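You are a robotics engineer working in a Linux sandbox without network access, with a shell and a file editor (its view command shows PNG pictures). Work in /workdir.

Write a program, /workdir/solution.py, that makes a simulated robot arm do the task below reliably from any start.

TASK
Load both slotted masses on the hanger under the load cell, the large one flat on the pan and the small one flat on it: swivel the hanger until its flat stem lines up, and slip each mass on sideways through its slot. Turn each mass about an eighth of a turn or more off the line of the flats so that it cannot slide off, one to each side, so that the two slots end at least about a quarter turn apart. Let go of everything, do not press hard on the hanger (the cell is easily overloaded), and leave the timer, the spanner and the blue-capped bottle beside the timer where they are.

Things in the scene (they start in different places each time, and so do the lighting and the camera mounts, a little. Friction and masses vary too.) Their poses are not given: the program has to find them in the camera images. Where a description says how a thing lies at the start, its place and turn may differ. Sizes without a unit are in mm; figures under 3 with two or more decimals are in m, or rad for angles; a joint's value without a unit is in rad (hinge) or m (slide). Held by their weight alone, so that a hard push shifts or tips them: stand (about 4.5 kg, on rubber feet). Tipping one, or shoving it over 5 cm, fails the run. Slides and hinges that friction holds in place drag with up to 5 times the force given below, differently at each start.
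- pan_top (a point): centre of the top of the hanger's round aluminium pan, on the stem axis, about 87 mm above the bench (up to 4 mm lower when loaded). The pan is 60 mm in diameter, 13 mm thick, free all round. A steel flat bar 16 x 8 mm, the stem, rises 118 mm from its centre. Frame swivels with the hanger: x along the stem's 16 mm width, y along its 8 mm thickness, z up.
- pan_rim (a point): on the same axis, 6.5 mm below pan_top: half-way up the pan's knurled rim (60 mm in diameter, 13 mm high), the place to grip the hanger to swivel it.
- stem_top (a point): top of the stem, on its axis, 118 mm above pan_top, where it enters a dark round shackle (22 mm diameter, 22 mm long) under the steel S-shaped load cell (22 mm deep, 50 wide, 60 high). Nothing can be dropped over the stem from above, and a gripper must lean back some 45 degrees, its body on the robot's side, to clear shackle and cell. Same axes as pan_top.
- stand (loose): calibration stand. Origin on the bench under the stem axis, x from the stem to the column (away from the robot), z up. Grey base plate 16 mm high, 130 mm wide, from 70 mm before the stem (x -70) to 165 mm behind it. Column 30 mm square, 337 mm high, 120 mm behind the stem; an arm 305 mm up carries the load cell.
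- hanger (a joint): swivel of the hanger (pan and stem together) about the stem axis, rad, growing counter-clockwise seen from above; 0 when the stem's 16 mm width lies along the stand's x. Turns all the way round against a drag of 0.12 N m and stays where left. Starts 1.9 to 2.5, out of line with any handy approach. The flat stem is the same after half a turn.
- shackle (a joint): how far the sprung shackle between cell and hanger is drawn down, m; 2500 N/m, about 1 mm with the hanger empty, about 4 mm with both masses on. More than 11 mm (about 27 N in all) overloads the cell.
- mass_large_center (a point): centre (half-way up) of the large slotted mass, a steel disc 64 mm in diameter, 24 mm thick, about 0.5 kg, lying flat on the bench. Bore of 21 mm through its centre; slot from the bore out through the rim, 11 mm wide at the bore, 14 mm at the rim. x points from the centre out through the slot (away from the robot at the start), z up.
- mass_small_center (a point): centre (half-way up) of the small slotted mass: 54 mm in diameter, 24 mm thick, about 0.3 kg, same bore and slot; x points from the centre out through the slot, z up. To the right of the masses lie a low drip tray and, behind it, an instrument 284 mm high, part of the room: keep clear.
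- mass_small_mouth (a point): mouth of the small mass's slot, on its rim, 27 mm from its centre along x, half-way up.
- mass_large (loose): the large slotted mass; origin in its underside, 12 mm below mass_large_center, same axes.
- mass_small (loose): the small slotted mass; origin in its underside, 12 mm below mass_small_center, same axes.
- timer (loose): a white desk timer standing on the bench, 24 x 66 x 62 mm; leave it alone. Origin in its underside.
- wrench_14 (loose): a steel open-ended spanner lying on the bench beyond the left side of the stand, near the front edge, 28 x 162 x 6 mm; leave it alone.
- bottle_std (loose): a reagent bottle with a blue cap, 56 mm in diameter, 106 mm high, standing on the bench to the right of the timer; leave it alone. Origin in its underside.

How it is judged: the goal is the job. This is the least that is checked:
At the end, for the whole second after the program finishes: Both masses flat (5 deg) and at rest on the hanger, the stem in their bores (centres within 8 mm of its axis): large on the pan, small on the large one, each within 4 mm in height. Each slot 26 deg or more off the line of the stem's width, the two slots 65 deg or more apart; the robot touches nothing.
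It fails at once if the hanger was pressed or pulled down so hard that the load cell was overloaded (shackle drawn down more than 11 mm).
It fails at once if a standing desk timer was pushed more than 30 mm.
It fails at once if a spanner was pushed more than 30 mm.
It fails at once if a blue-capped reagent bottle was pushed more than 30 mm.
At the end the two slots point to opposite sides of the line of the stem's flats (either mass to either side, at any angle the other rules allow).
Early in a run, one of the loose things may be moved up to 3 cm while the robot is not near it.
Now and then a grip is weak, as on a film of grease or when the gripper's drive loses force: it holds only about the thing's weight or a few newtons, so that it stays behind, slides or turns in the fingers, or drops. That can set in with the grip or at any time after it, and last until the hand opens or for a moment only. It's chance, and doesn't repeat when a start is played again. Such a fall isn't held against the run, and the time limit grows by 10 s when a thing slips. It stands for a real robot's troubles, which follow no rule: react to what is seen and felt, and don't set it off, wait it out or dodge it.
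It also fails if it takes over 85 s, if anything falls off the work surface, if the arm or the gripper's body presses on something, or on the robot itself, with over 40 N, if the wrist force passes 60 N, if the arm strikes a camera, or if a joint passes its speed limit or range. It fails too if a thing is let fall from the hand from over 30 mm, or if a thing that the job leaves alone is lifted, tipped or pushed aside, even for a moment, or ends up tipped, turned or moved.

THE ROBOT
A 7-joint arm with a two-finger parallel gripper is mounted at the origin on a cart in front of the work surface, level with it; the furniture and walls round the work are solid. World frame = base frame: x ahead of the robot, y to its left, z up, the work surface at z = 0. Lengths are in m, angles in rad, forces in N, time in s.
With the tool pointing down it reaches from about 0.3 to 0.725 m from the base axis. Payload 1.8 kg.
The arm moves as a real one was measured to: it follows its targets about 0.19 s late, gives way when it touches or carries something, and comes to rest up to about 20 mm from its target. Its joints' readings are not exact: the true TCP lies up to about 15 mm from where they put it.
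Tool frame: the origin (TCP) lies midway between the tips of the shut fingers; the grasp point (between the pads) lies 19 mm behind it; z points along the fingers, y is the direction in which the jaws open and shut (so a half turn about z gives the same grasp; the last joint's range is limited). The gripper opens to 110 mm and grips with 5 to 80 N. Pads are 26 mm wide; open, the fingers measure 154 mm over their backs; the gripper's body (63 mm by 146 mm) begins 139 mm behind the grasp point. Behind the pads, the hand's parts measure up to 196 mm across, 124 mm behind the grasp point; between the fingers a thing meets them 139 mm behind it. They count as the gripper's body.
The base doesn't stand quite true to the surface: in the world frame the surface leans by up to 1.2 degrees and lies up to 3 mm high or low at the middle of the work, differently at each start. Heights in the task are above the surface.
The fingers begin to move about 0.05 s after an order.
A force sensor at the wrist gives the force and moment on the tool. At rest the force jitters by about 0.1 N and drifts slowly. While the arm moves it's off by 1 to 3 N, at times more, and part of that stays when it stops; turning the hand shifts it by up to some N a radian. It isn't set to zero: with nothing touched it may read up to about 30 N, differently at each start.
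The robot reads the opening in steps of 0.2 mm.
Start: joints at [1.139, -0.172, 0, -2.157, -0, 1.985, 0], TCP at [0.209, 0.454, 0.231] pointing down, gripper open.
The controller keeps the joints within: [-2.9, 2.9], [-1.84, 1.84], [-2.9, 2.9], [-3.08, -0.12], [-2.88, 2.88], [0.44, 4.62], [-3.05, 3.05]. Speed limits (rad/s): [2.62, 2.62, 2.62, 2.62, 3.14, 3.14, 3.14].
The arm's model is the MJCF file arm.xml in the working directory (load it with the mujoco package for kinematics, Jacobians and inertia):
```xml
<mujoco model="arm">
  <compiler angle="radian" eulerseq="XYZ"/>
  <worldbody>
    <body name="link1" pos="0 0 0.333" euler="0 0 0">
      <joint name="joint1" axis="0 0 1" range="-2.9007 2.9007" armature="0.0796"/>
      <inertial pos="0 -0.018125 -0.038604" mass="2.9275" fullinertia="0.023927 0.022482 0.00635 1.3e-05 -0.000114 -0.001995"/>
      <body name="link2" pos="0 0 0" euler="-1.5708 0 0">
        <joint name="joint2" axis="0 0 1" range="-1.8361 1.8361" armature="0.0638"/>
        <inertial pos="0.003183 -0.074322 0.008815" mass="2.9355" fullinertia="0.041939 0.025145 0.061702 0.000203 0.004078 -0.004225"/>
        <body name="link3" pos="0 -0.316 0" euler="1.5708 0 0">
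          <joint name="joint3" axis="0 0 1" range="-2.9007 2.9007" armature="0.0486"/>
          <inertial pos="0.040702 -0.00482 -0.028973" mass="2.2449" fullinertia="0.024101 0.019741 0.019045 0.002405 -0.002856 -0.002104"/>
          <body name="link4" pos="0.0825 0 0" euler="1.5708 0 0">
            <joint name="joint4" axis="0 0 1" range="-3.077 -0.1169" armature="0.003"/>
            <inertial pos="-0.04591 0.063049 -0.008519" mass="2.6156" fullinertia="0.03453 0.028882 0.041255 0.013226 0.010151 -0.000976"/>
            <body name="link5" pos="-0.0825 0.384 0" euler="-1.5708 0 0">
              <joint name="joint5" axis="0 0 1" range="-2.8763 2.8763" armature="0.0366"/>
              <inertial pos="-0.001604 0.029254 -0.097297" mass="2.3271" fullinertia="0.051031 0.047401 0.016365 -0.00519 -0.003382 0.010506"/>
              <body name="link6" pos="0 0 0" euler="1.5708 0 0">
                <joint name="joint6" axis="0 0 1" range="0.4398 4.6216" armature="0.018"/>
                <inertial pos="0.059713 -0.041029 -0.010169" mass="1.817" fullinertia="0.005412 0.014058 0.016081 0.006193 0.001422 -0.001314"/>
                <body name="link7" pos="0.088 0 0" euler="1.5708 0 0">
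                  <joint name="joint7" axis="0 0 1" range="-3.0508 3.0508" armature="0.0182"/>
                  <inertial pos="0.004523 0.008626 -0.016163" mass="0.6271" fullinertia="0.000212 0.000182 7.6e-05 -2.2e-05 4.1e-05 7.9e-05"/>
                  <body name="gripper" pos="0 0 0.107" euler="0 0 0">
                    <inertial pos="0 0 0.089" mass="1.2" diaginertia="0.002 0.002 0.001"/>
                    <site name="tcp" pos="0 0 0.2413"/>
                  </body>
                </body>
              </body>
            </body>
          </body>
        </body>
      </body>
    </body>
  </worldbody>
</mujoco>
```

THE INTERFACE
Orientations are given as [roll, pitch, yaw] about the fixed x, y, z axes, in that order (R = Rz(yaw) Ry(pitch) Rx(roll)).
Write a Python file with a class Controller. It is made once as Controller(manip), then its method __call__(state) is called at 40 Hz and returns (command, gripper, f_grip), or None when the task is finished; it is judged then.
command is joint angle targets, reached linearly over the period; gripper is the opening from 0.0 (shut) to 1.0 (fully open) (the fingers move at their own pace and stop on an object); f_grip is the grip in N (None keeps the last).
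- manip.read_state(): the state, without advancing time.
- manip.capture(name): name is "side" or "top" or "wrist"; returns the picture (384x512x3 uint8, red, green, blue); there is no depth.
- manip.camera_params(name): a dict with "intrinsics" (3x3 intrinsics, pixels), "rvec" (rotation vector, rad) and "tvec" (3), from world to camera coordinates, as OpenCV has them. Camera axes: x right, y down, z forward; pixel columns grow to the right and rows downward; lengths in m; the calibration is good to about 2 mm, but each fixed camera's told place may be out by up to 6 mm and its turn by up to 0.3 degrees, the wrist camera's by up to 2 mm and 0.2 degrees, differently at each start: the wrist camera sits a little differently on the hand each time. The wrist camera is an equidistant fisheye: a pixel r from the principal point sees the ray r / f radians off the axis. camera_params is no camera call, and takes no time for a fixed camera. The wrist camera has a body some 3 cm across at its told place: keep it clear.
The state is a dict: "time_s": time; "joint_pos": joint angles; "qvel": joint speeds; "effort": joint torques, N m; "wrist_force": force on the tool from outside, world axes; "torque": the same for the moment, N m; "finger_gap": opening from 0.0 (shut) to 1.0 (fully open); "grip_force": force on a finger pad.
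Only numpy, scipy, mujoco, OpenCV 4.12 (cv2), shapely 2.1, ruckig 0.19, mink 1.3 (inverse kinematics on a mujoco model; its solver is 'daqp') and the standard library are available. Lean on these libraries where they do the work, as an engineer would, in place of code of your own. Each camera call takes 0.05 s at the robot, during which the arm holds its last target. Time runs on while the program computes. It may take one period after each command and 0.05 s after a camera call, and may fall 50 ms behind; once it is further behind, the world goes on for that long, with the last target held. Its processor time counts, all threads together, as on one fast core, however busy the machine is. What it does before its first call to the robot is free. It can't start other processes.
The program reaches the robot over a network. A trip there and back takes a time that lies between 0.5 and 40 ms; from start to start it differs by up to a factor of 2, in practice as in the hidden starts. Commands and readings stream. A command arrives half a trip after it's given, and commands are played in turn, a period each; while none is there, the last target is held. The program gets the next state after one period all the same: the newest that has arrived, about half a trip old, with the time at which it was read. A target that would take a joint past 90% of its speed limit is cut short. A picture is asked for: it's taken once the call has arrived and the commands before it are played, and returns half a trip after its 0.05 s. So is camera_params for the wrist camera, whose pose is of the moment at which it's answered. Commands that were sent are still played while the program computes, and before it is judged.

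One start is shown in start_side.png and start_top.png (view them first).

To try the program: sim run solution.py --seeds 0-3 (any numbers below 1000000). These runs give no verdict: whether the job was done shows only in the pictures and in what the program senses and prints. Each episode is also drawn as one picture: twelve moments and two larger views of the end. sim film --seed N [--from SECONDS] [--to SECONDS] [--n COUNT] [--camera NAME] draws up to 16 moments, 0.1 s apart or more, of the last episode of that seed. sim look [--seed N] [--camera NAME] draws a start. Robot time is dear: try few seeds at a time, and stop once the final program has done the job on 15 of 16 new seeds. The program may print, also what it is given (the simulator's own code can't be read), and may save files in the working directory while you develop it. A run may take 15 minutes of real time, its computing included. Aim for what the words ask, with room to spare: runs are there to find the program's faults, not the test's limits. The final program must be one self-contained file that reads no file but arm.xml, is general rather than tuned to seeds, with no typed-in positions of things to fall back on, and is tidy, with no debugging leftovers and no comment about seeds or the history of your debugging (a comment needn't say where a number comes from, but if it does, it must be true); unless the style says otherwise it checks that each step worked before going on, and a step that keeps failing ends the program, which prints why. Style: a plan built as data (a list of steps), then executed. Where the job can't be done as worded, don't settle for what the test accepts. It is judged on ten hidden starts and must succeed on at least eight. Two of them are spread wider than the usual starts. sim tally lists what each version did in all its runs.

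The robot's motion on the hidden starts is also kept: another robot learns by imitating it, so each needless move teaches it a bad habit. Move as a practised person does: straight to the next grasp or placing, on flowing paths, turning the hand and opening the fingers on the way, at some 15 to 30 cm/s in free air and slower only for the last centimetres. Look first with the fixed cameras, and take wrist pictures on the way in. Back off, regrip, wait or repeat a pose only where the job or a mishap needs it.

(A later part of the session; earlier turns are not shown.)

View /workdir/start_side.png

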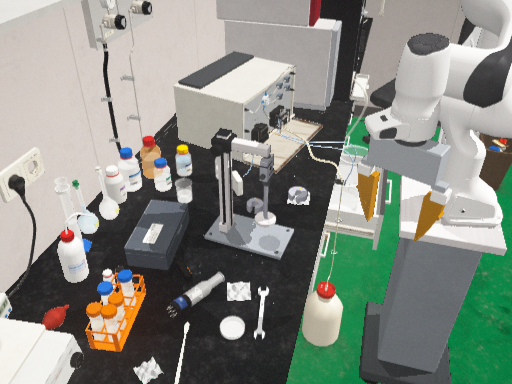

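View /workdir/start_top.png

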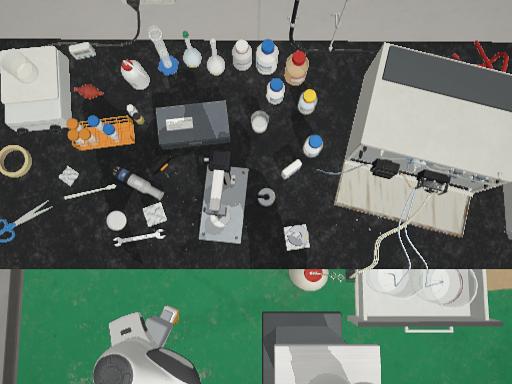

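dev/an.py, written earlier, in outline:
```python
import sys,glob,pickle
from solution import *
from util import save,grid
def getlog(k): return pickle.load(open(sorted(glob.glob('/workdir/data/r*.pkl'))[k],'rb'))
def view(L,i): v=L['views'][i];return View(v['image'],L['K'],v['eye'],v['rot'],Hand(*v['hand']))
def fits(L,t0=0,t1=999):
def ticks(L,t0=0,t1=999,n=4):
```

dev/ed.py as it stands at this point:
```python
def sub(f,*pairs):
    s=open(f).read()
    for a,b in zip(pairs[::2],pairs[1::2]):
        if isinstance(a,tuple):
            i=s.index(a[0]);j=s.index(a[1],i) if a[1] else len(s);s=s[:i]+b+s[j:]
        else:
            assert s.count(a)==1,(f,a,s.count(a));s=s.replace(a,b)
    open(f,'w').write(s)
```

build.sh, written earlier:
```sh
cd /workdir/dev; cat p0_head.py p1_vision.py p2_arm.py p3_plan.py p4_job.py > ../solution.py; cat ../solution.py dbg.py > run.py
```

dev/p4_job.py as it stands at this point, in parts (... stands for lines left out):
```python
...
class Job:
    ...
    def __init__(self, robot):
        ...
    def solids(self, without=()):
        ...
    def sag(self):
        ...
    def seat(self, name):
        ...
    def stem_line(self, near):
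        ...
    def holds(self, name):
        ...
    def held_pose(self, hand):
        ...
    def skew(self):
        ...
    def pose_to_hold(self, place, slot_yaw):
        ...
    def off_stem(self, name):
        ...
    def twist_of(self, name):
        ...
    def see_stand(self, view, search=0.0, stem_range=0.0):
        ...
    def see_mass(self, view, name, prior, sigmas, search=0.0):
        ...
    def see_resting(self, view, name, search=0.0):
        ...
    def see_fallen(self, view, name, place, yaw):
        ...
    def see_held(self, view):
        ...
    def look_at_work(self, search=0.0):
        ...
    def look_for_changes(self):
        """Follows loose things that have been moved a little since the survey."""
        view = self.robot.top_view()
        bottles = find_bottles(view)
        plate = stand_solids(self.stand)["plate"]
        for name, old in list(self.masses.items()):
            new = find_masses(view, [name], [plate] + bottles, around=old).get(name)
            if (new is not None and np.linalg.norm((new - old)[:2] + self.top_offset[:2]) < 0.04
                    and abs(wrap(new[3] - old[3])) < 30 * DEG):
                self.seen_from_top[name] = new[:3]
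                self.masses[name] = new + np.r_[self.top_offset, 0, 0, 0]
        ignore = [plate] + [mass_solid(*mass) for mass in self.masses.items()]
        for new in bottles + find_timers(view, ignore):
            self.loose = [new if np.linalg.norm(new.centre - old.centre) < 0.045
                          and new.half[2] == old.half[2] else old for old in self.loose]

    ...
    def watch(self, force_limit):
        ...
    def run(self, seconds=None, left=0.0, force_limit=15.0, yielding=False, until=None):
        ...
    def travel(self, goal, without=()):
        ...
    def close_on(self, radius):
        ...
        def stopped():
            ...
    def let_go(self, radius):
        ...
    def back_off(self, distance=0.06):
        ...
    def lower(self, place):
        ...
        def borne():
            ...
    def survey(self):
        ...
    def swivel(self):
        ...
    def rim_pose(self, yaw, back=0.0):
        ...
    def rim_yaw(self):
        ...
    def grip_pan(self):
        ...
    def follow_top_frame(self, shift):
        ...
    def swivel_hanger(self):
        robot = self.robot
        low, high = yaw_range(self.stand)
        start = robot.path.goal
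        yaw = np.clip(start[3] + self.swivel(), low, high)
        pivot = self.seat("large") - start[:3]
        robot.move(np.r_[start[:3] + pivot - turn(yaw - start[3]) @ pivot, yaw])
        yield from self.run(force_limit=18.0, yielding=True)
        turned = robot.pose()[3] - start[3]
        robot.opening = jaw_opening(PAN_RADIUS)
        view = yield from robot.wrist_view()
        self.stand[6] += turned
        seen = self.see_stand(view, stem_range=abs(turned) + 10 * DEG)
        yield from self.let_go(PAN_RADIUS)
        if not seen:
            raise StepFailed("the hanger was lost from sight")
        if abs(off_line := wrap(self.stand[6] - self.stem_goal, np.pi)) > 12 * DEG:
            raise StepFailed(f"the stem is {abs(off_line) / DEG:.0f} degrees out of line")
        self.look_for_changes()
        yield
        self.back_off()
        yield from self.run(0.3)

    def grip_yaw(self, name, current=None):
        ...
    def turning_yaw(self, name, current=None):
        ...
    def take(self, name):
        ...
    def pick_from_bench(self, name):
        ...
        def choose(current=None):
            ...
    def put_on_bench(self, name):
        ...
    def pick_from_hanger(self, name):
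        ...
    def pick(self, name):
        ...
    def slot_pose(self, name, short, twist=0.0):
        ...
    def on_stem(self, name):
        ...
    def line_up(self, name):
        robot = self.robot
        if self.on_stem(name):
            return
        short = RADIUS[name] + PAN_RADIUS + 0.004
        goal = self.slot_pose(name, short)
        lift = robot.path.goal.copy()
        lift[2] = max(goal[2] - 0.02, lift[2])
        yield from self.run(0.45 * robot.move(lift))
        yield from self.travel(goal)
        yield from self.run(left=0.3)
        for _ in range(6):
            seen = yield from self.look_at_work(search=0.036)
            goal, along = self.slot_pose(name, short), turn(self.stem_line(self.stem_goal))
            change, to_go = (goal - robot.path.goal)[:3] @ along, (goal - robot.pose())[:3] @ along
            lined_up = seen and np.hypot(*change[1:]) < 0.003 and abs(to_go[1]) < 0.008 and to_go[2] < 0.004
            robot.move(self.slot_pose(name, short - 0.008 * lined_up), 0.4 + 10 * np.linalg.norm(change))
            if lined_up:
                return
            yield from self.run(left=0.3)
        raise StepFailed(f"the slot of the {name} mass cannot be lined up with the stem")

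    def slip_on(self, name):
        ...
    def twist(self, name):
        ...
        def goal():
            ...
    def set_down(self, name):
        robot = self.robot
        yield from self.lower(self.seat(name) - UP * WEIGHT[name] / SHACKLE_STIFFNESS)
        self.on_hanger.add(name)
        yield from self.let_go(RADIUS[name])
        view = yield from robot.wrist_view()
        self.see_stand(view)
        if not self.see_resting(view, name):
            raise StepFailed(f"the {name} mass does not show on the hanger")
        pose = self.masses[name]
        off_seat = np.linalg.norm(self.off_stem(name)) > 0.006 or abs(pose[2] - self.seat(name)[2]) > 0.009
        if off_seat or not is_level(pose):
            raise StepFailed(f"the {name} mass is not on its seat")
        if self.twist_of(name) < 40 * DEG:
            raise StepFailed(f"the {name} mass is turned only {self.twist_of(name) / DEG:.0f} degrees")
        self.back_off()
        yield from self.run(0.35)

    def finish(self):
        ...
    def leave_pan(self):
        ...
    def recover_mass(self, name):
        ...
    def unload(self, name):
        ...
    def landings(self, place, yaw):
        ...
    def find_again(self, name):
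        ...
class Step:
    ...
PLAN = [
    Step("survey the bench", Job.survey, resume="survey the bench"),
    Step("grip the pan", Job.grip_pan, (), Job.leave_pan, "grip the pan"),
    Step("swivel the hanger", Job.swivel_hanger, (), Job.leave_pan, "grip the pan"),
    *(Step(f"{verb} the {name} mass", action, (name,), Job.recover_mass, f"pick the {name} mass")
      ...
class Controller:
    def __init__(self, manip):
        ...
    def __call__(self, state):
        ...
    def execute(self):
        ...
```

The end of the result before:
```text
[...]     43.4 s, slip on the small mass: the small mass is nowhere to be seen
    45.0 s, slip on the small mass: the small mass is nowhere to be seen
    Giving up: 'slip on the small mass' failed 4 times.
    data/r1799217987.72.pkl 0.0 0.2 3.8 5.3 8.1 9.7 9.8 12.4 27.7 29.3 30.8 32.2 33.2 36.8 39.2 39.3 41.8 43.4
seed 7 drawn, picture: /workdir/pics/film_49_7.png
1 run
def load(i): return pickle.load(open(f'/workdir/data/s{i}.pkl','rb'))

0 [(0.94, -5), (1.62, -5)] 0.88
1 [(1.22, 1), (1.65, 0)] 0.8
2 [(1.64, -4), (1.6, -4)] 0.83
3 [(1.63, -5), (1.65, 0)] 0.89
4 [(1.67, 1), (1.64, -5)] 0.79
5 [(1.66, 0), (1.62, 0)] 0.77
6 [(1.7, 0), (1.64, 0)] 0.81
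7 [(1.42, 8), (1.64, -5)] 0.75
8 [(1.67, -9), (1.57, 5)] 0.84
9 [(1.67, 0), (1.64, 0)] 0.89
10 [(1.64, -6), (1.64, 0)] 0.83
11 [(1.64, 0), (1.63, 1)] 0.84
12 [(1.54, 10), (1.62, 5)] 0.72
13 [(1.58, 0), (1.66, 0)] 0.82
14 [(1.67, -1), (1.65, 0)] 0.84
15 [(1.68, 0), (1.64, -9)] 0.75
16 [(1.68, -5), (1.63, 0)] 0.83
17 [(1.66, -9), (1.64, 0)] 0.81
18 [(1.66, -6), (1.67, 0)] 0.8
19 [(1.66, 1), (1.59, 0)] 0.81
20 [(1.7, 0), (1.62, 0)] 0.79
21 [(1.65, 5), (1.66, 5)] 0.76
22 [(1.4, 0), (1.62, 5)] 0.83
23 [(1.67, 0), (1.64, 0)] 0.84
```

```bash
cd /workdir/dev; python -c "
from an import *
L=getlog(-1);fits(L,9.7,28);fits(L,39,50)
idx=[i for i,v in enumerate(L['views']) if 9.8<v['t']<28 or 39.3<v['t']];print(idx);pics(L,idx[:5]+idx[-5:],n=5)
save('/tmp/z1.png',cv2.resize(np.hstack([L['top'][0][0],L['top'][1][0],L['end']]),None,fx=1.3,fy=1.3))"; sim film --seed 7 --from 9.5 --to 28 --n 16 --camera top
```

View /tmp/z0.png

View /tmp/z1.png

```text
 9  9.72 line up the  large [552.6 309.5  99.5] [81.9 -0.7 -0.2]  bore:1.0 rim:0.8 slot:0.9 dot:1.0 inhand [-16.4  -0.4   5.8]
 9  9.72 line up the  stand [562.3 375.7   2.6] [-6.8 -0.1 -0.9 84.1]  cell f:0.9 pan:0.8 plate:1.0 slit:1.0 stem:1.0 stem f:0.7 rel [66.8  1.2] tw -2.2
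10 11.36 RECOVER slip large [520.2 343.6  -1.8] [78.7 -0.1 -0. ] S bore:0.0 rim:0.2 slot:0.5 
10 11.36 RECOVER slip large [528.4 361.5  17.8] [86.5 -0.  -0. ] S bore:0.2 rim:0.3 slot:0.2 
10 11.36 RECOVER slip large [530.  346.9  15.5] [85.5 18.6 -3.2] S bore:0.3 rim:0.2 slot:0.4 
11 13.53 pick the lar large [546.8 225.7   1.5] [-90.   -0.   -0.1] S bore:1.0 rim:1.0 slot:1.0 
12 14.54 pick the lar large [545.3 226.    1. ] [-88.9   0.2  -0.3]  bore:1.0 rim:1.0 slot:1.0 
13 14.78 pick the lar large [545.1 226.7   1.9] [-87.9   0.5  -0.4]  bore:1.0 rim:1.0 slot:1.0 
14 15.48 pick the lar large [545.5 227.    1.6] [-87.6   0.5  -0.4]  bore:1.0 rim:1.0 slot:1.0 
15 20.05 pick the lar large [539.7 204.1   3.3] [-44.5  -0.1  -0.5] S bore:1.0 rim:1.0 slot:1.0 
16 20.55 pick the lar large [540.4 204.4   3.3] [-44.4  -0.1  -0.6]  bore:1.0 rim:1.0 slot:0.9 
17 20.79 pick the lar large [539.8 204.9   3.9] [-44.2   0.   -0.7]  bore:1.0 rim:1.0 slot:0.9 
18 21.46 pick the lar large [539.5 204.9   3.4] [-44.2  -0.   -0.7]  bore:1.0 rim:1.0 slot:0.9 
19 26.33 pick the lar large [539.1 203.    0.7] [37.9  0.2 -0.3] S bore:1.0 rim:1.0 slot:0.9 
20 26.82 pick the lar large [539.1 203.4   1.5] [37.9  0.1 -0.5]  bore:1.0 rim:1.0 slot:0.8 
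21 27.07 pick the lar large [539.5 204.1   2. ] [38.   0.1 -0.5]  bore:1.0 rim:1.0 slot:0.9 
22 27.74 pick the lar large [539.  204.7   1.8] [38.   0.1 -0.6]  bore:1.0 rim:1.0 slot:0.9 
34 39.17 line up the  small [554.  312.3 122. ] [84.6  0.3  0.4]  bore:1.0 rim:0.9 slot:1.0 dot:1.0 inhand [-15.9  -0.4   5.2]
34 39.17 line up the  stand [562.3 376.4   4.6] [-6.9  0.2 -0.9 84.3]  cell:0.9 cell f:0.9 plate:1.0 slit:1.0 stem:0.7 rel [64.1 -0.4] tw 0.3
35 40.82 RECOVER slip small [559.3 285.4  -5.7] [16.4 -0.   0. ] S bore:0.2 rim:0.4 slot:0.6 
35 40.82 RECOVER slip small [554.3 280.1  20.7] [17.1  0.  -0. ] S bore:0.3 rim:0.2 slot:0.2 
35 40.82 RECOVER slip small [557.4 290.3  14.7] [18.2 21.8 -1.7] S bore:0.2 rim:0.2 slot:0.3 
36 42.84 RECOVER slip small [509.9 367.6  -4.6] [84.7 -0.   0. ] S rim:0.2 
36 42.84 RECOVER slip small [538.3 375.7  20.8] [84.6 -0.   0. ] S bore:0.4 rim:0.0 slot:0.1 
36 42.84 RECOVER slip small [527.3 376.8  16.4] [ 85.9  -3.7 -19. ] S bore:0.6 rim:0.1 slot:0.0 
37 44.43 RECOVER slip small [517.5 371.2  -3.8] [83.3  0.  -0. ] S rim:0.3 
37 44.43 RECOVER slip small [538.7 376.1  22. ] [84.8  0.   0. ] S bore:0.3 rim:0.1 slot:0.1 
37 44.43 RECOVER slip small [527.1 375.9  16.4] [ 86.2  -3.3 -19.2] S bore:0.7 rim:0.1 slot:0.2 
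[10, 11, 12, 13, 14, 15, 16, 17, 18, 19, 20, 21, 22, 35, 36, 37]
picture: /workdir/dev/pics/part_0_7.png
```

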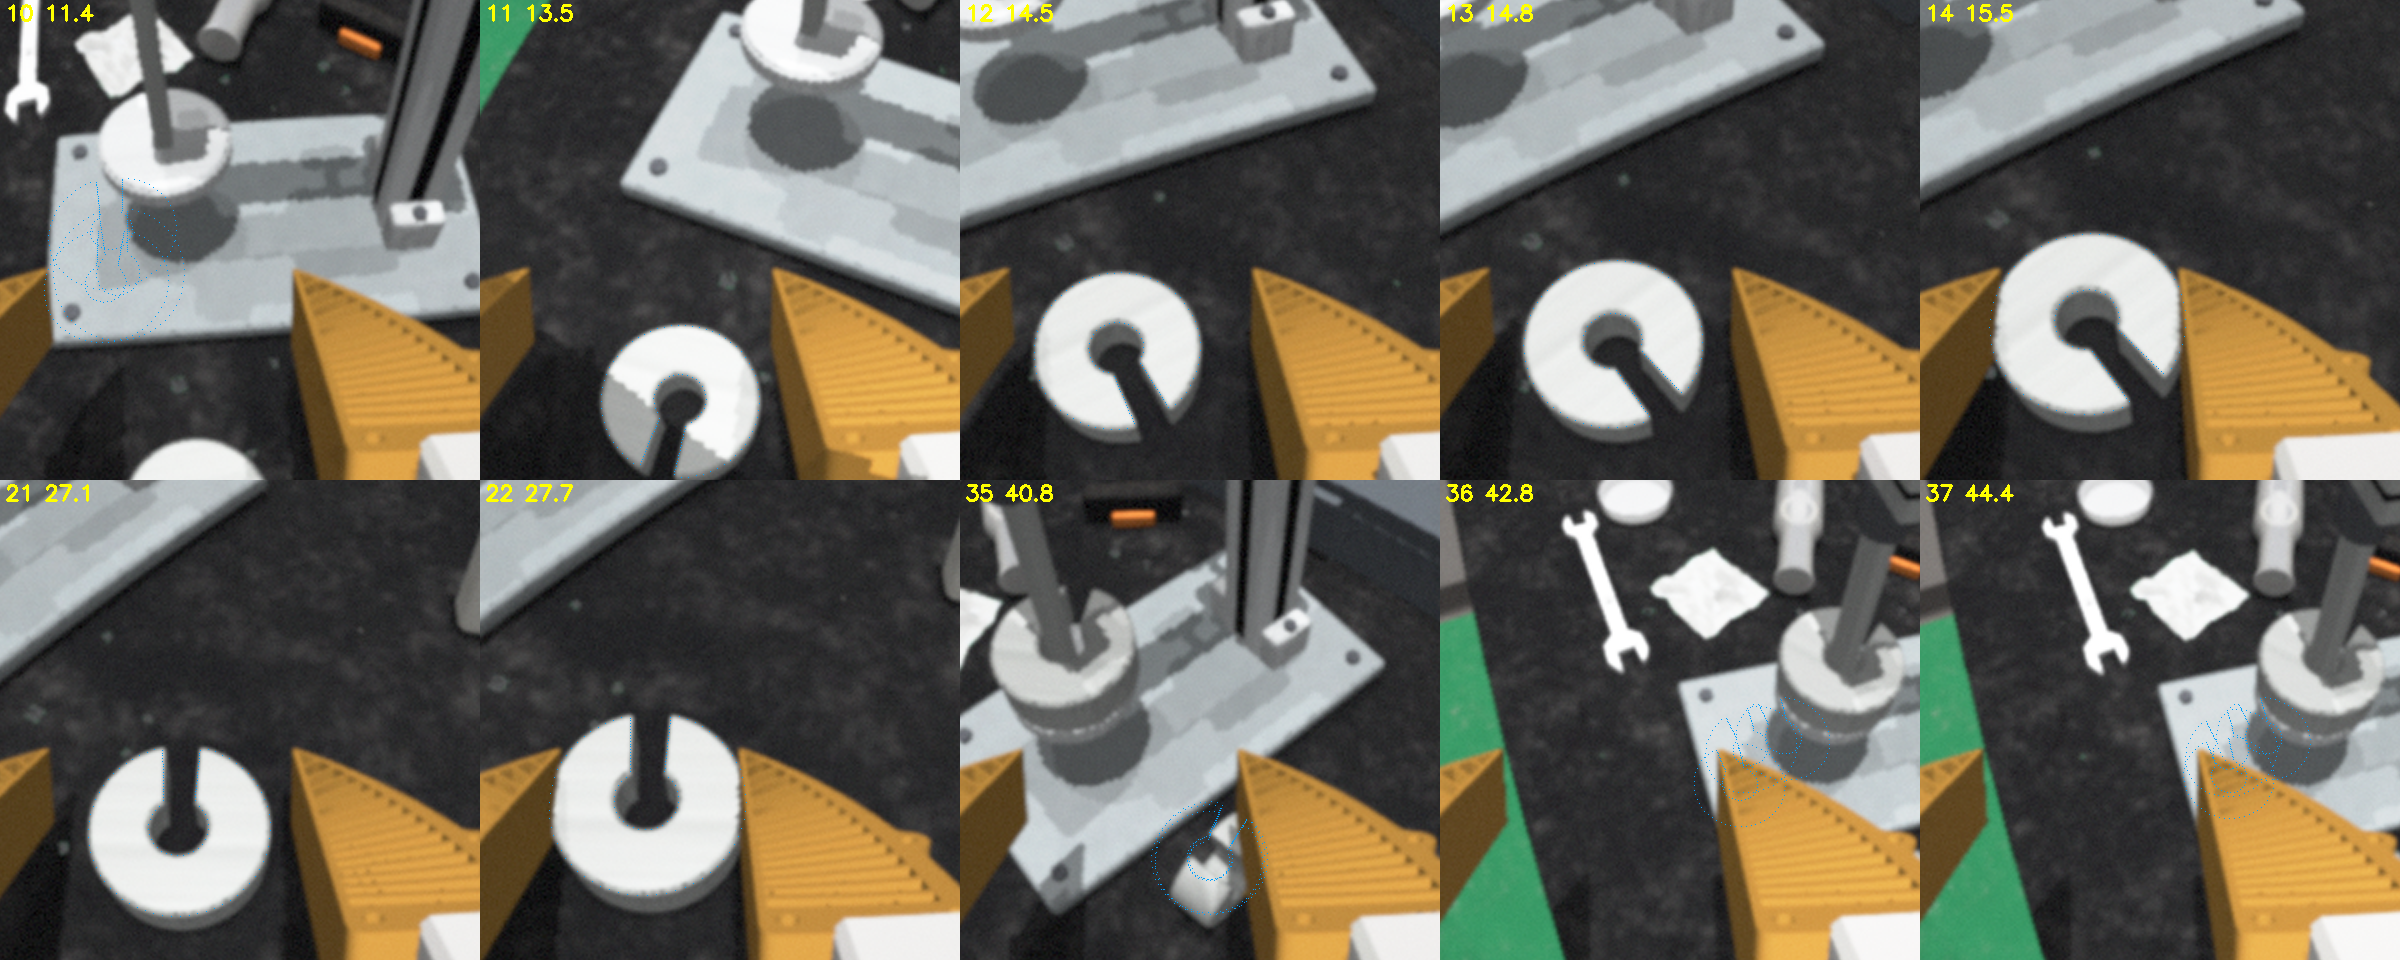

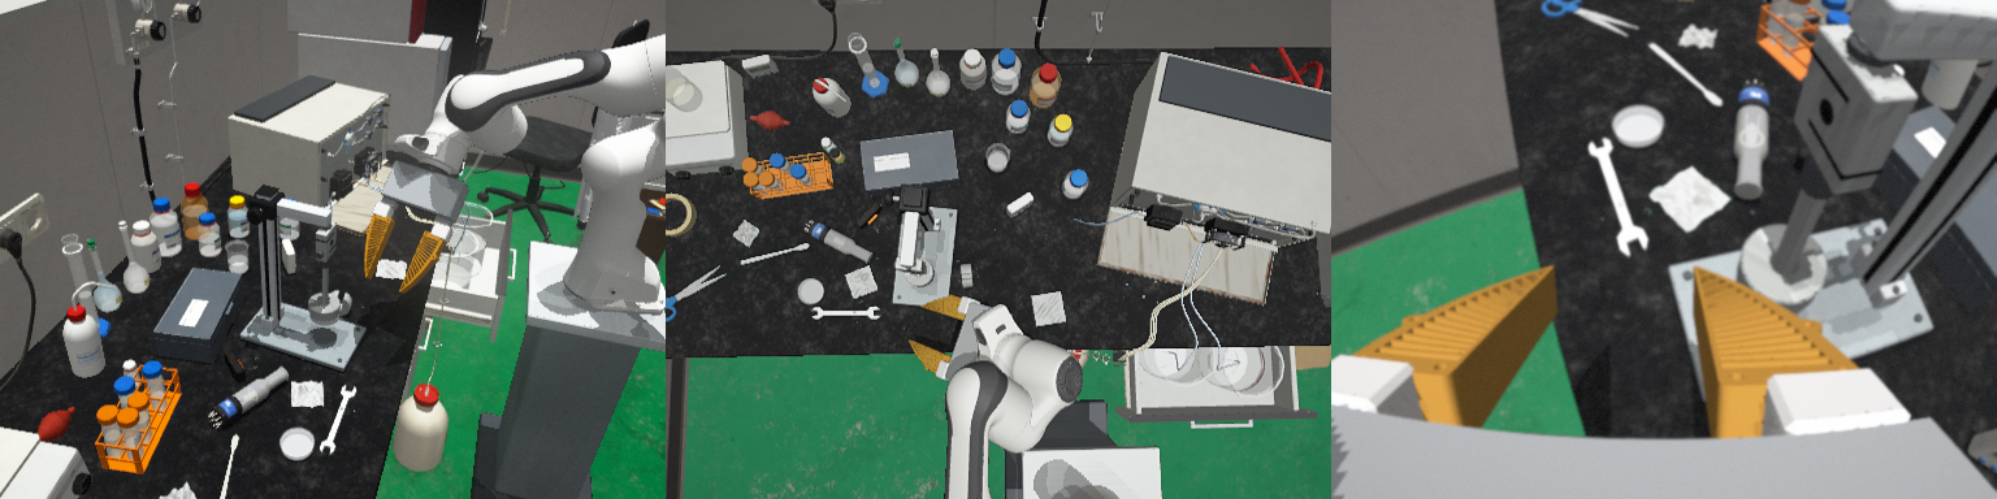

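```bash
cd /workdir/dev; python - <<'E'
from ed import sub
sub('p4_job.py','''        yield from self.travel(goal)
        yield from self.run(left=0.3)
''','''        yield from self.travel(goal)
        if robot.remaining > 0.7:  # an early look, in case the stand has been moved
            yield from self.run(left=0.7)
            yield from self.look_at_work(search=0.036)
            robot.move(self.slot_pose(name, short), 0.55)
        yield from self.run(left=0.3)
''',
'''        for name, old in list(self.masses.items()):
''','''        for name in self.masses.keys() - self.on_hanger:
            old = self.masses[name]
''',
'''        self.back_off()
        yield from self.run(0.35)
''','''        if len(self.on_hanger) < len(RADIUS):
            yield
            self.look_for_changes()
            yield
        self.back_off()
        yield from self.run(0.35)
''')
E
cd ..; sh dev/build.sh; for s in 17 8 9; do sim run dev/run.py --seeds $s; done; cd dev; python -c "
from an import *
for k in (-3,-2,-1):
  L=getlog(k)
  for (t,n),(t1,_) in zip(L['steps'],L['steps'][1:]):
    if n.startswith('line'): fits(L,t+.1,t1+.01)
"
```

```text
seed 17: ran (28.47 s, 0.22 s of it while the program computed)
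  peaks (forces smoothed over 0.04 s; joint_speed as a share of its limit): {'wrist_N': 8.18, 'joint_speed': 0.63}
  printed:
    Both masses are loaded; slots off the flats, in degrees: large +50, small -51.
    data/r1799218145.54.pkl 0.0 0.2 4.2 5.7 12.3 13.7 15.2 16.6 17.7 20.6 22.4 24.0 25.3 26.4
seed 17 drawn, picture: /workdir/pics/film_50_17.png
1 run
seed 8: ran (25.77 s, 0.22 s of it while the program computed)
  peaks (forces smoothed over 0.04 s; joint_speed as a share of its limit): {'wrist_N': 7.47, 'joint_speed': 0.75}
  printed:
    Both masses are loaded; slots off the flats, in degrees: large -49, small +48.
    data/r1799218228.26.pkl 0.0 0.2 4.4 6.5 9.7 11.8 13.3 14.7 15.9 18.5 19.9 21.4 22.8 23.7
seed 8 drawn, picture: /workdir/pics/film_51_8.png
1 run
seed 9: ran (24.01 s, 0.22 s of it while the program computed)
  peaks (forces smoothed over 0.04 s; joint_speed as a share of its limit): {'wrist_N': 8.77, 'joint_speed': 0.65}
  printed:
    Both masses are loaded; slots off the flats, in degrees: large +50, small -51.
    data/r1799218311.78.pkl 0.0 0.3 4.4 6.3 8.6 9.8 11.4 12.8 13.8 16.5 17.9 19.5 20.9 22.0
seed 9 drawn, picture: /workdir/pics/film_52_9.png
1 run
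12 13.32 line up the  large [559.3 169.2  85. ] [83.3  0.8  0.5]  bore:0.9 rim:0.9 slot:0.9 dot:1.0 inhand [-13.9  -0.1   4.8]
12 13.32 line up the  stand [487.7 307.    2.9] [-3.9  0.3 -0.5 86.3]  pan:0.2 plate:0.1 stem:0.2 stem f:0.3 rel [128.1  87.8] tw -3.0
12 13.32 line up the  stand [506.4 323.6   2.2] [-3.8  0.  -0.3 87.4] S pan:0.8 plate:1.0 stem:0.9 stem f:1.0 rel [147.1  70.9] tw -4.0
13 13.72 line up the  large [501.  249.3  97.6] [87.2  0.7  0.5]  bore:0.6 rim:0.9 slot:1.0 dot:1.0 inhand [-14.1  -0.2   4.9]
13 13.72 line up the  stand [505.8 324.1   3.6] [-3.8  0.2 -0.4 87.1]  cell f:1.0 pan:0.8 plate:1.0 slit:1.0 stem:1.0 stem f:0.9 rel [74.6 -0.5] tw 0.1
24 21.99 line up the  small [505.9 176.8 113.9] [78.2  0.   0.1]  bore:1.0 rim:0.7 slot:1.0 dot:1.0 inhand [-17.3  -0.2   5.6]
24 21.99 line up the  stand [505.1 323.5   0.6] [-3.6 -0.2 -0.4 88.8]  pan:0.9 plate:1.0 stem:0.9 rel [143.7  31.5] tw -10.6
25 22.39 line up the  small [502.7 257.1 115.9] [88.1 -0.5  0.1]  bore:0.9 rim:0.8 slot:0.8 dot:1.0 inhand [-17.5  -0.2   5.6]
25 22.39 line up the  stand [506.6 321.    2.3] [-3.7 -0.  -0.4 89. ]  cell:0.9 cell f:1.0 plate:1.0 slit:1.0 stem:0.9 rel [64.  -0.9] tw -0.9
 8 11.12 line up the  large [474.3 200.   93.5] [87.  -1.   0.1]  bore:1.0 rim:1.0 slot:1.0 dot:1.0 inhand [-17.   -0.6   5.5]
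 8 11.12 line up the  stand [476.9 341.1  -2.8] [ 6.1 -0.9  0.4 92.7]  pan:0.7 plate:1.0 stem:1.0 rel [142.6   4. ] tw -5.7
 9 11.53 line up the  large [478.3 273.8  92.5] [92.8 -1.7  0.2]  bore:1.0 rim:0.9 slot:1.0 dot:1.0 inhand [-17.1  -0.5   5.6]
 9 11.53 line up the  stand [477.7 341.5  -1.7] [ 6.  -1.   0.2 95.5]  cell f:1.0 pan:0.9 plate:1.0 slit:1.0 stem:0.9 stem f:0.7 rel [69.4 -3.1] tw -2.8
10 11.83 line up the  large [482.3 275.7  90.4] [93.7 -1.8  0.2]  bore:1.0 rim:0.8 slot:0.9 dot:1.0 inhand [-17.2  -0.5   5.6]
10 11.83 line up the  stand [477.7 341.3  -1.5] [ 5.9 -1.   0.1 96.4]  cell f:0.9 pan:0.8 plate:1.0 slit:1.0 stem:0.9 stem f:0.7 rel [67.3 -0. ] tw -2.7
21 19.47 line up the  small [578.  222.3 103.2] [79.9 -0.1  0.5]  bore:1.0 rim:1.0 slot:0.8 dot:1.0 inhand [-13.6  -0.5   2.7]
21 19.47 line up the  stand [477.  342.8   0.8] [ 5.9 -0.8  0.1 97. ]  plate:0.8 stem:0.4 rel [102.4 120.5] tw -17.0
21 19.47 line up the  stand [475.4 338.8   5.3] [ 6.  -0.7  0.1 96.9] S plate:0.9 stem:0.4 rel [ 98.  121.3] tw -17.0
22 19.88 line up the  small [491.  281.6 116.3] [95.4  0.4  0.8]  bore:1.0 rim:1.0 slot:0.7 dot:1.0 inhand [-13.8  -0.6   2.8]
22 19.88 line up the  stand [476.2 343.2   0.2] [ 5.9 -0.7  0.2 96.5]  cell:1.0 cell f:1.0 plate:0.9 slit:1.0 stem:0.9 rel [64.2  8.5] tw -1.1
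 8  9.43 line up the  large [547.9 177.1  83.6] [77.6 -0.2  0.6]  bore:1.0 rim:1.0 slot:1.0 dot:1.0 inhand [-16.    1.1   4.3]
 8  9.43 line up the  stand [468.4 309.7  -0.2] [ 6.2 -0.9  0.7 94.9]  pan:0.6 plate:1.0 stem:1.0 rel [113.9 105.4] tw -17.3
 9  9.82 line up the  large [485.  238.5  92.5] [92.9 -0.4  0.7]  bore:0.9 rim:0.9 slot:1.0 dot:1.0 inhand [-16.1   1.2   4.4]
 9  9.82 line up the  stand [471. 309.  -0.] [ 5.8 -1.   0.6 94.7]  cell:0.9 cell f:1.0 pan:0.7 plate:1.0 slit:1.0 stem:0.9 stem f:0.8 rel [72.7  9.4] tw -1.8
20 17.52 line up the  small [501.2 151.3 103.9] [74.3 -0.1  0.3]  bore:1.0 rim:1.0 slot:0.9 dot:1.0 inhand [-16.5   0.8   4.7]
20 17.52 line up the  stand [470.7 309.   -2.6] [ 5.8 -1.4  0.7 95. ]  pan:0.4 plate:1.0 stem:0.8 rel [146.4  71.5] tw -20.7
21 17.93 line up the  small [478.4 244.3 112. ] [93.9 -0.7  0.1]  bore:1.0 rim:0.9 slot:0.9 dot:1.0 inhand [-16.6   0.7   4.7]
21 17.93 line up the  stand [472.2 308.2  -1.8] [ 5.8 -1.3  0.5 96.3]  cell:1.0 cell f:1.0 plate:1.0 slit:1.0 stem:0.9 rel [66.7  0.6] tw -2.4
```

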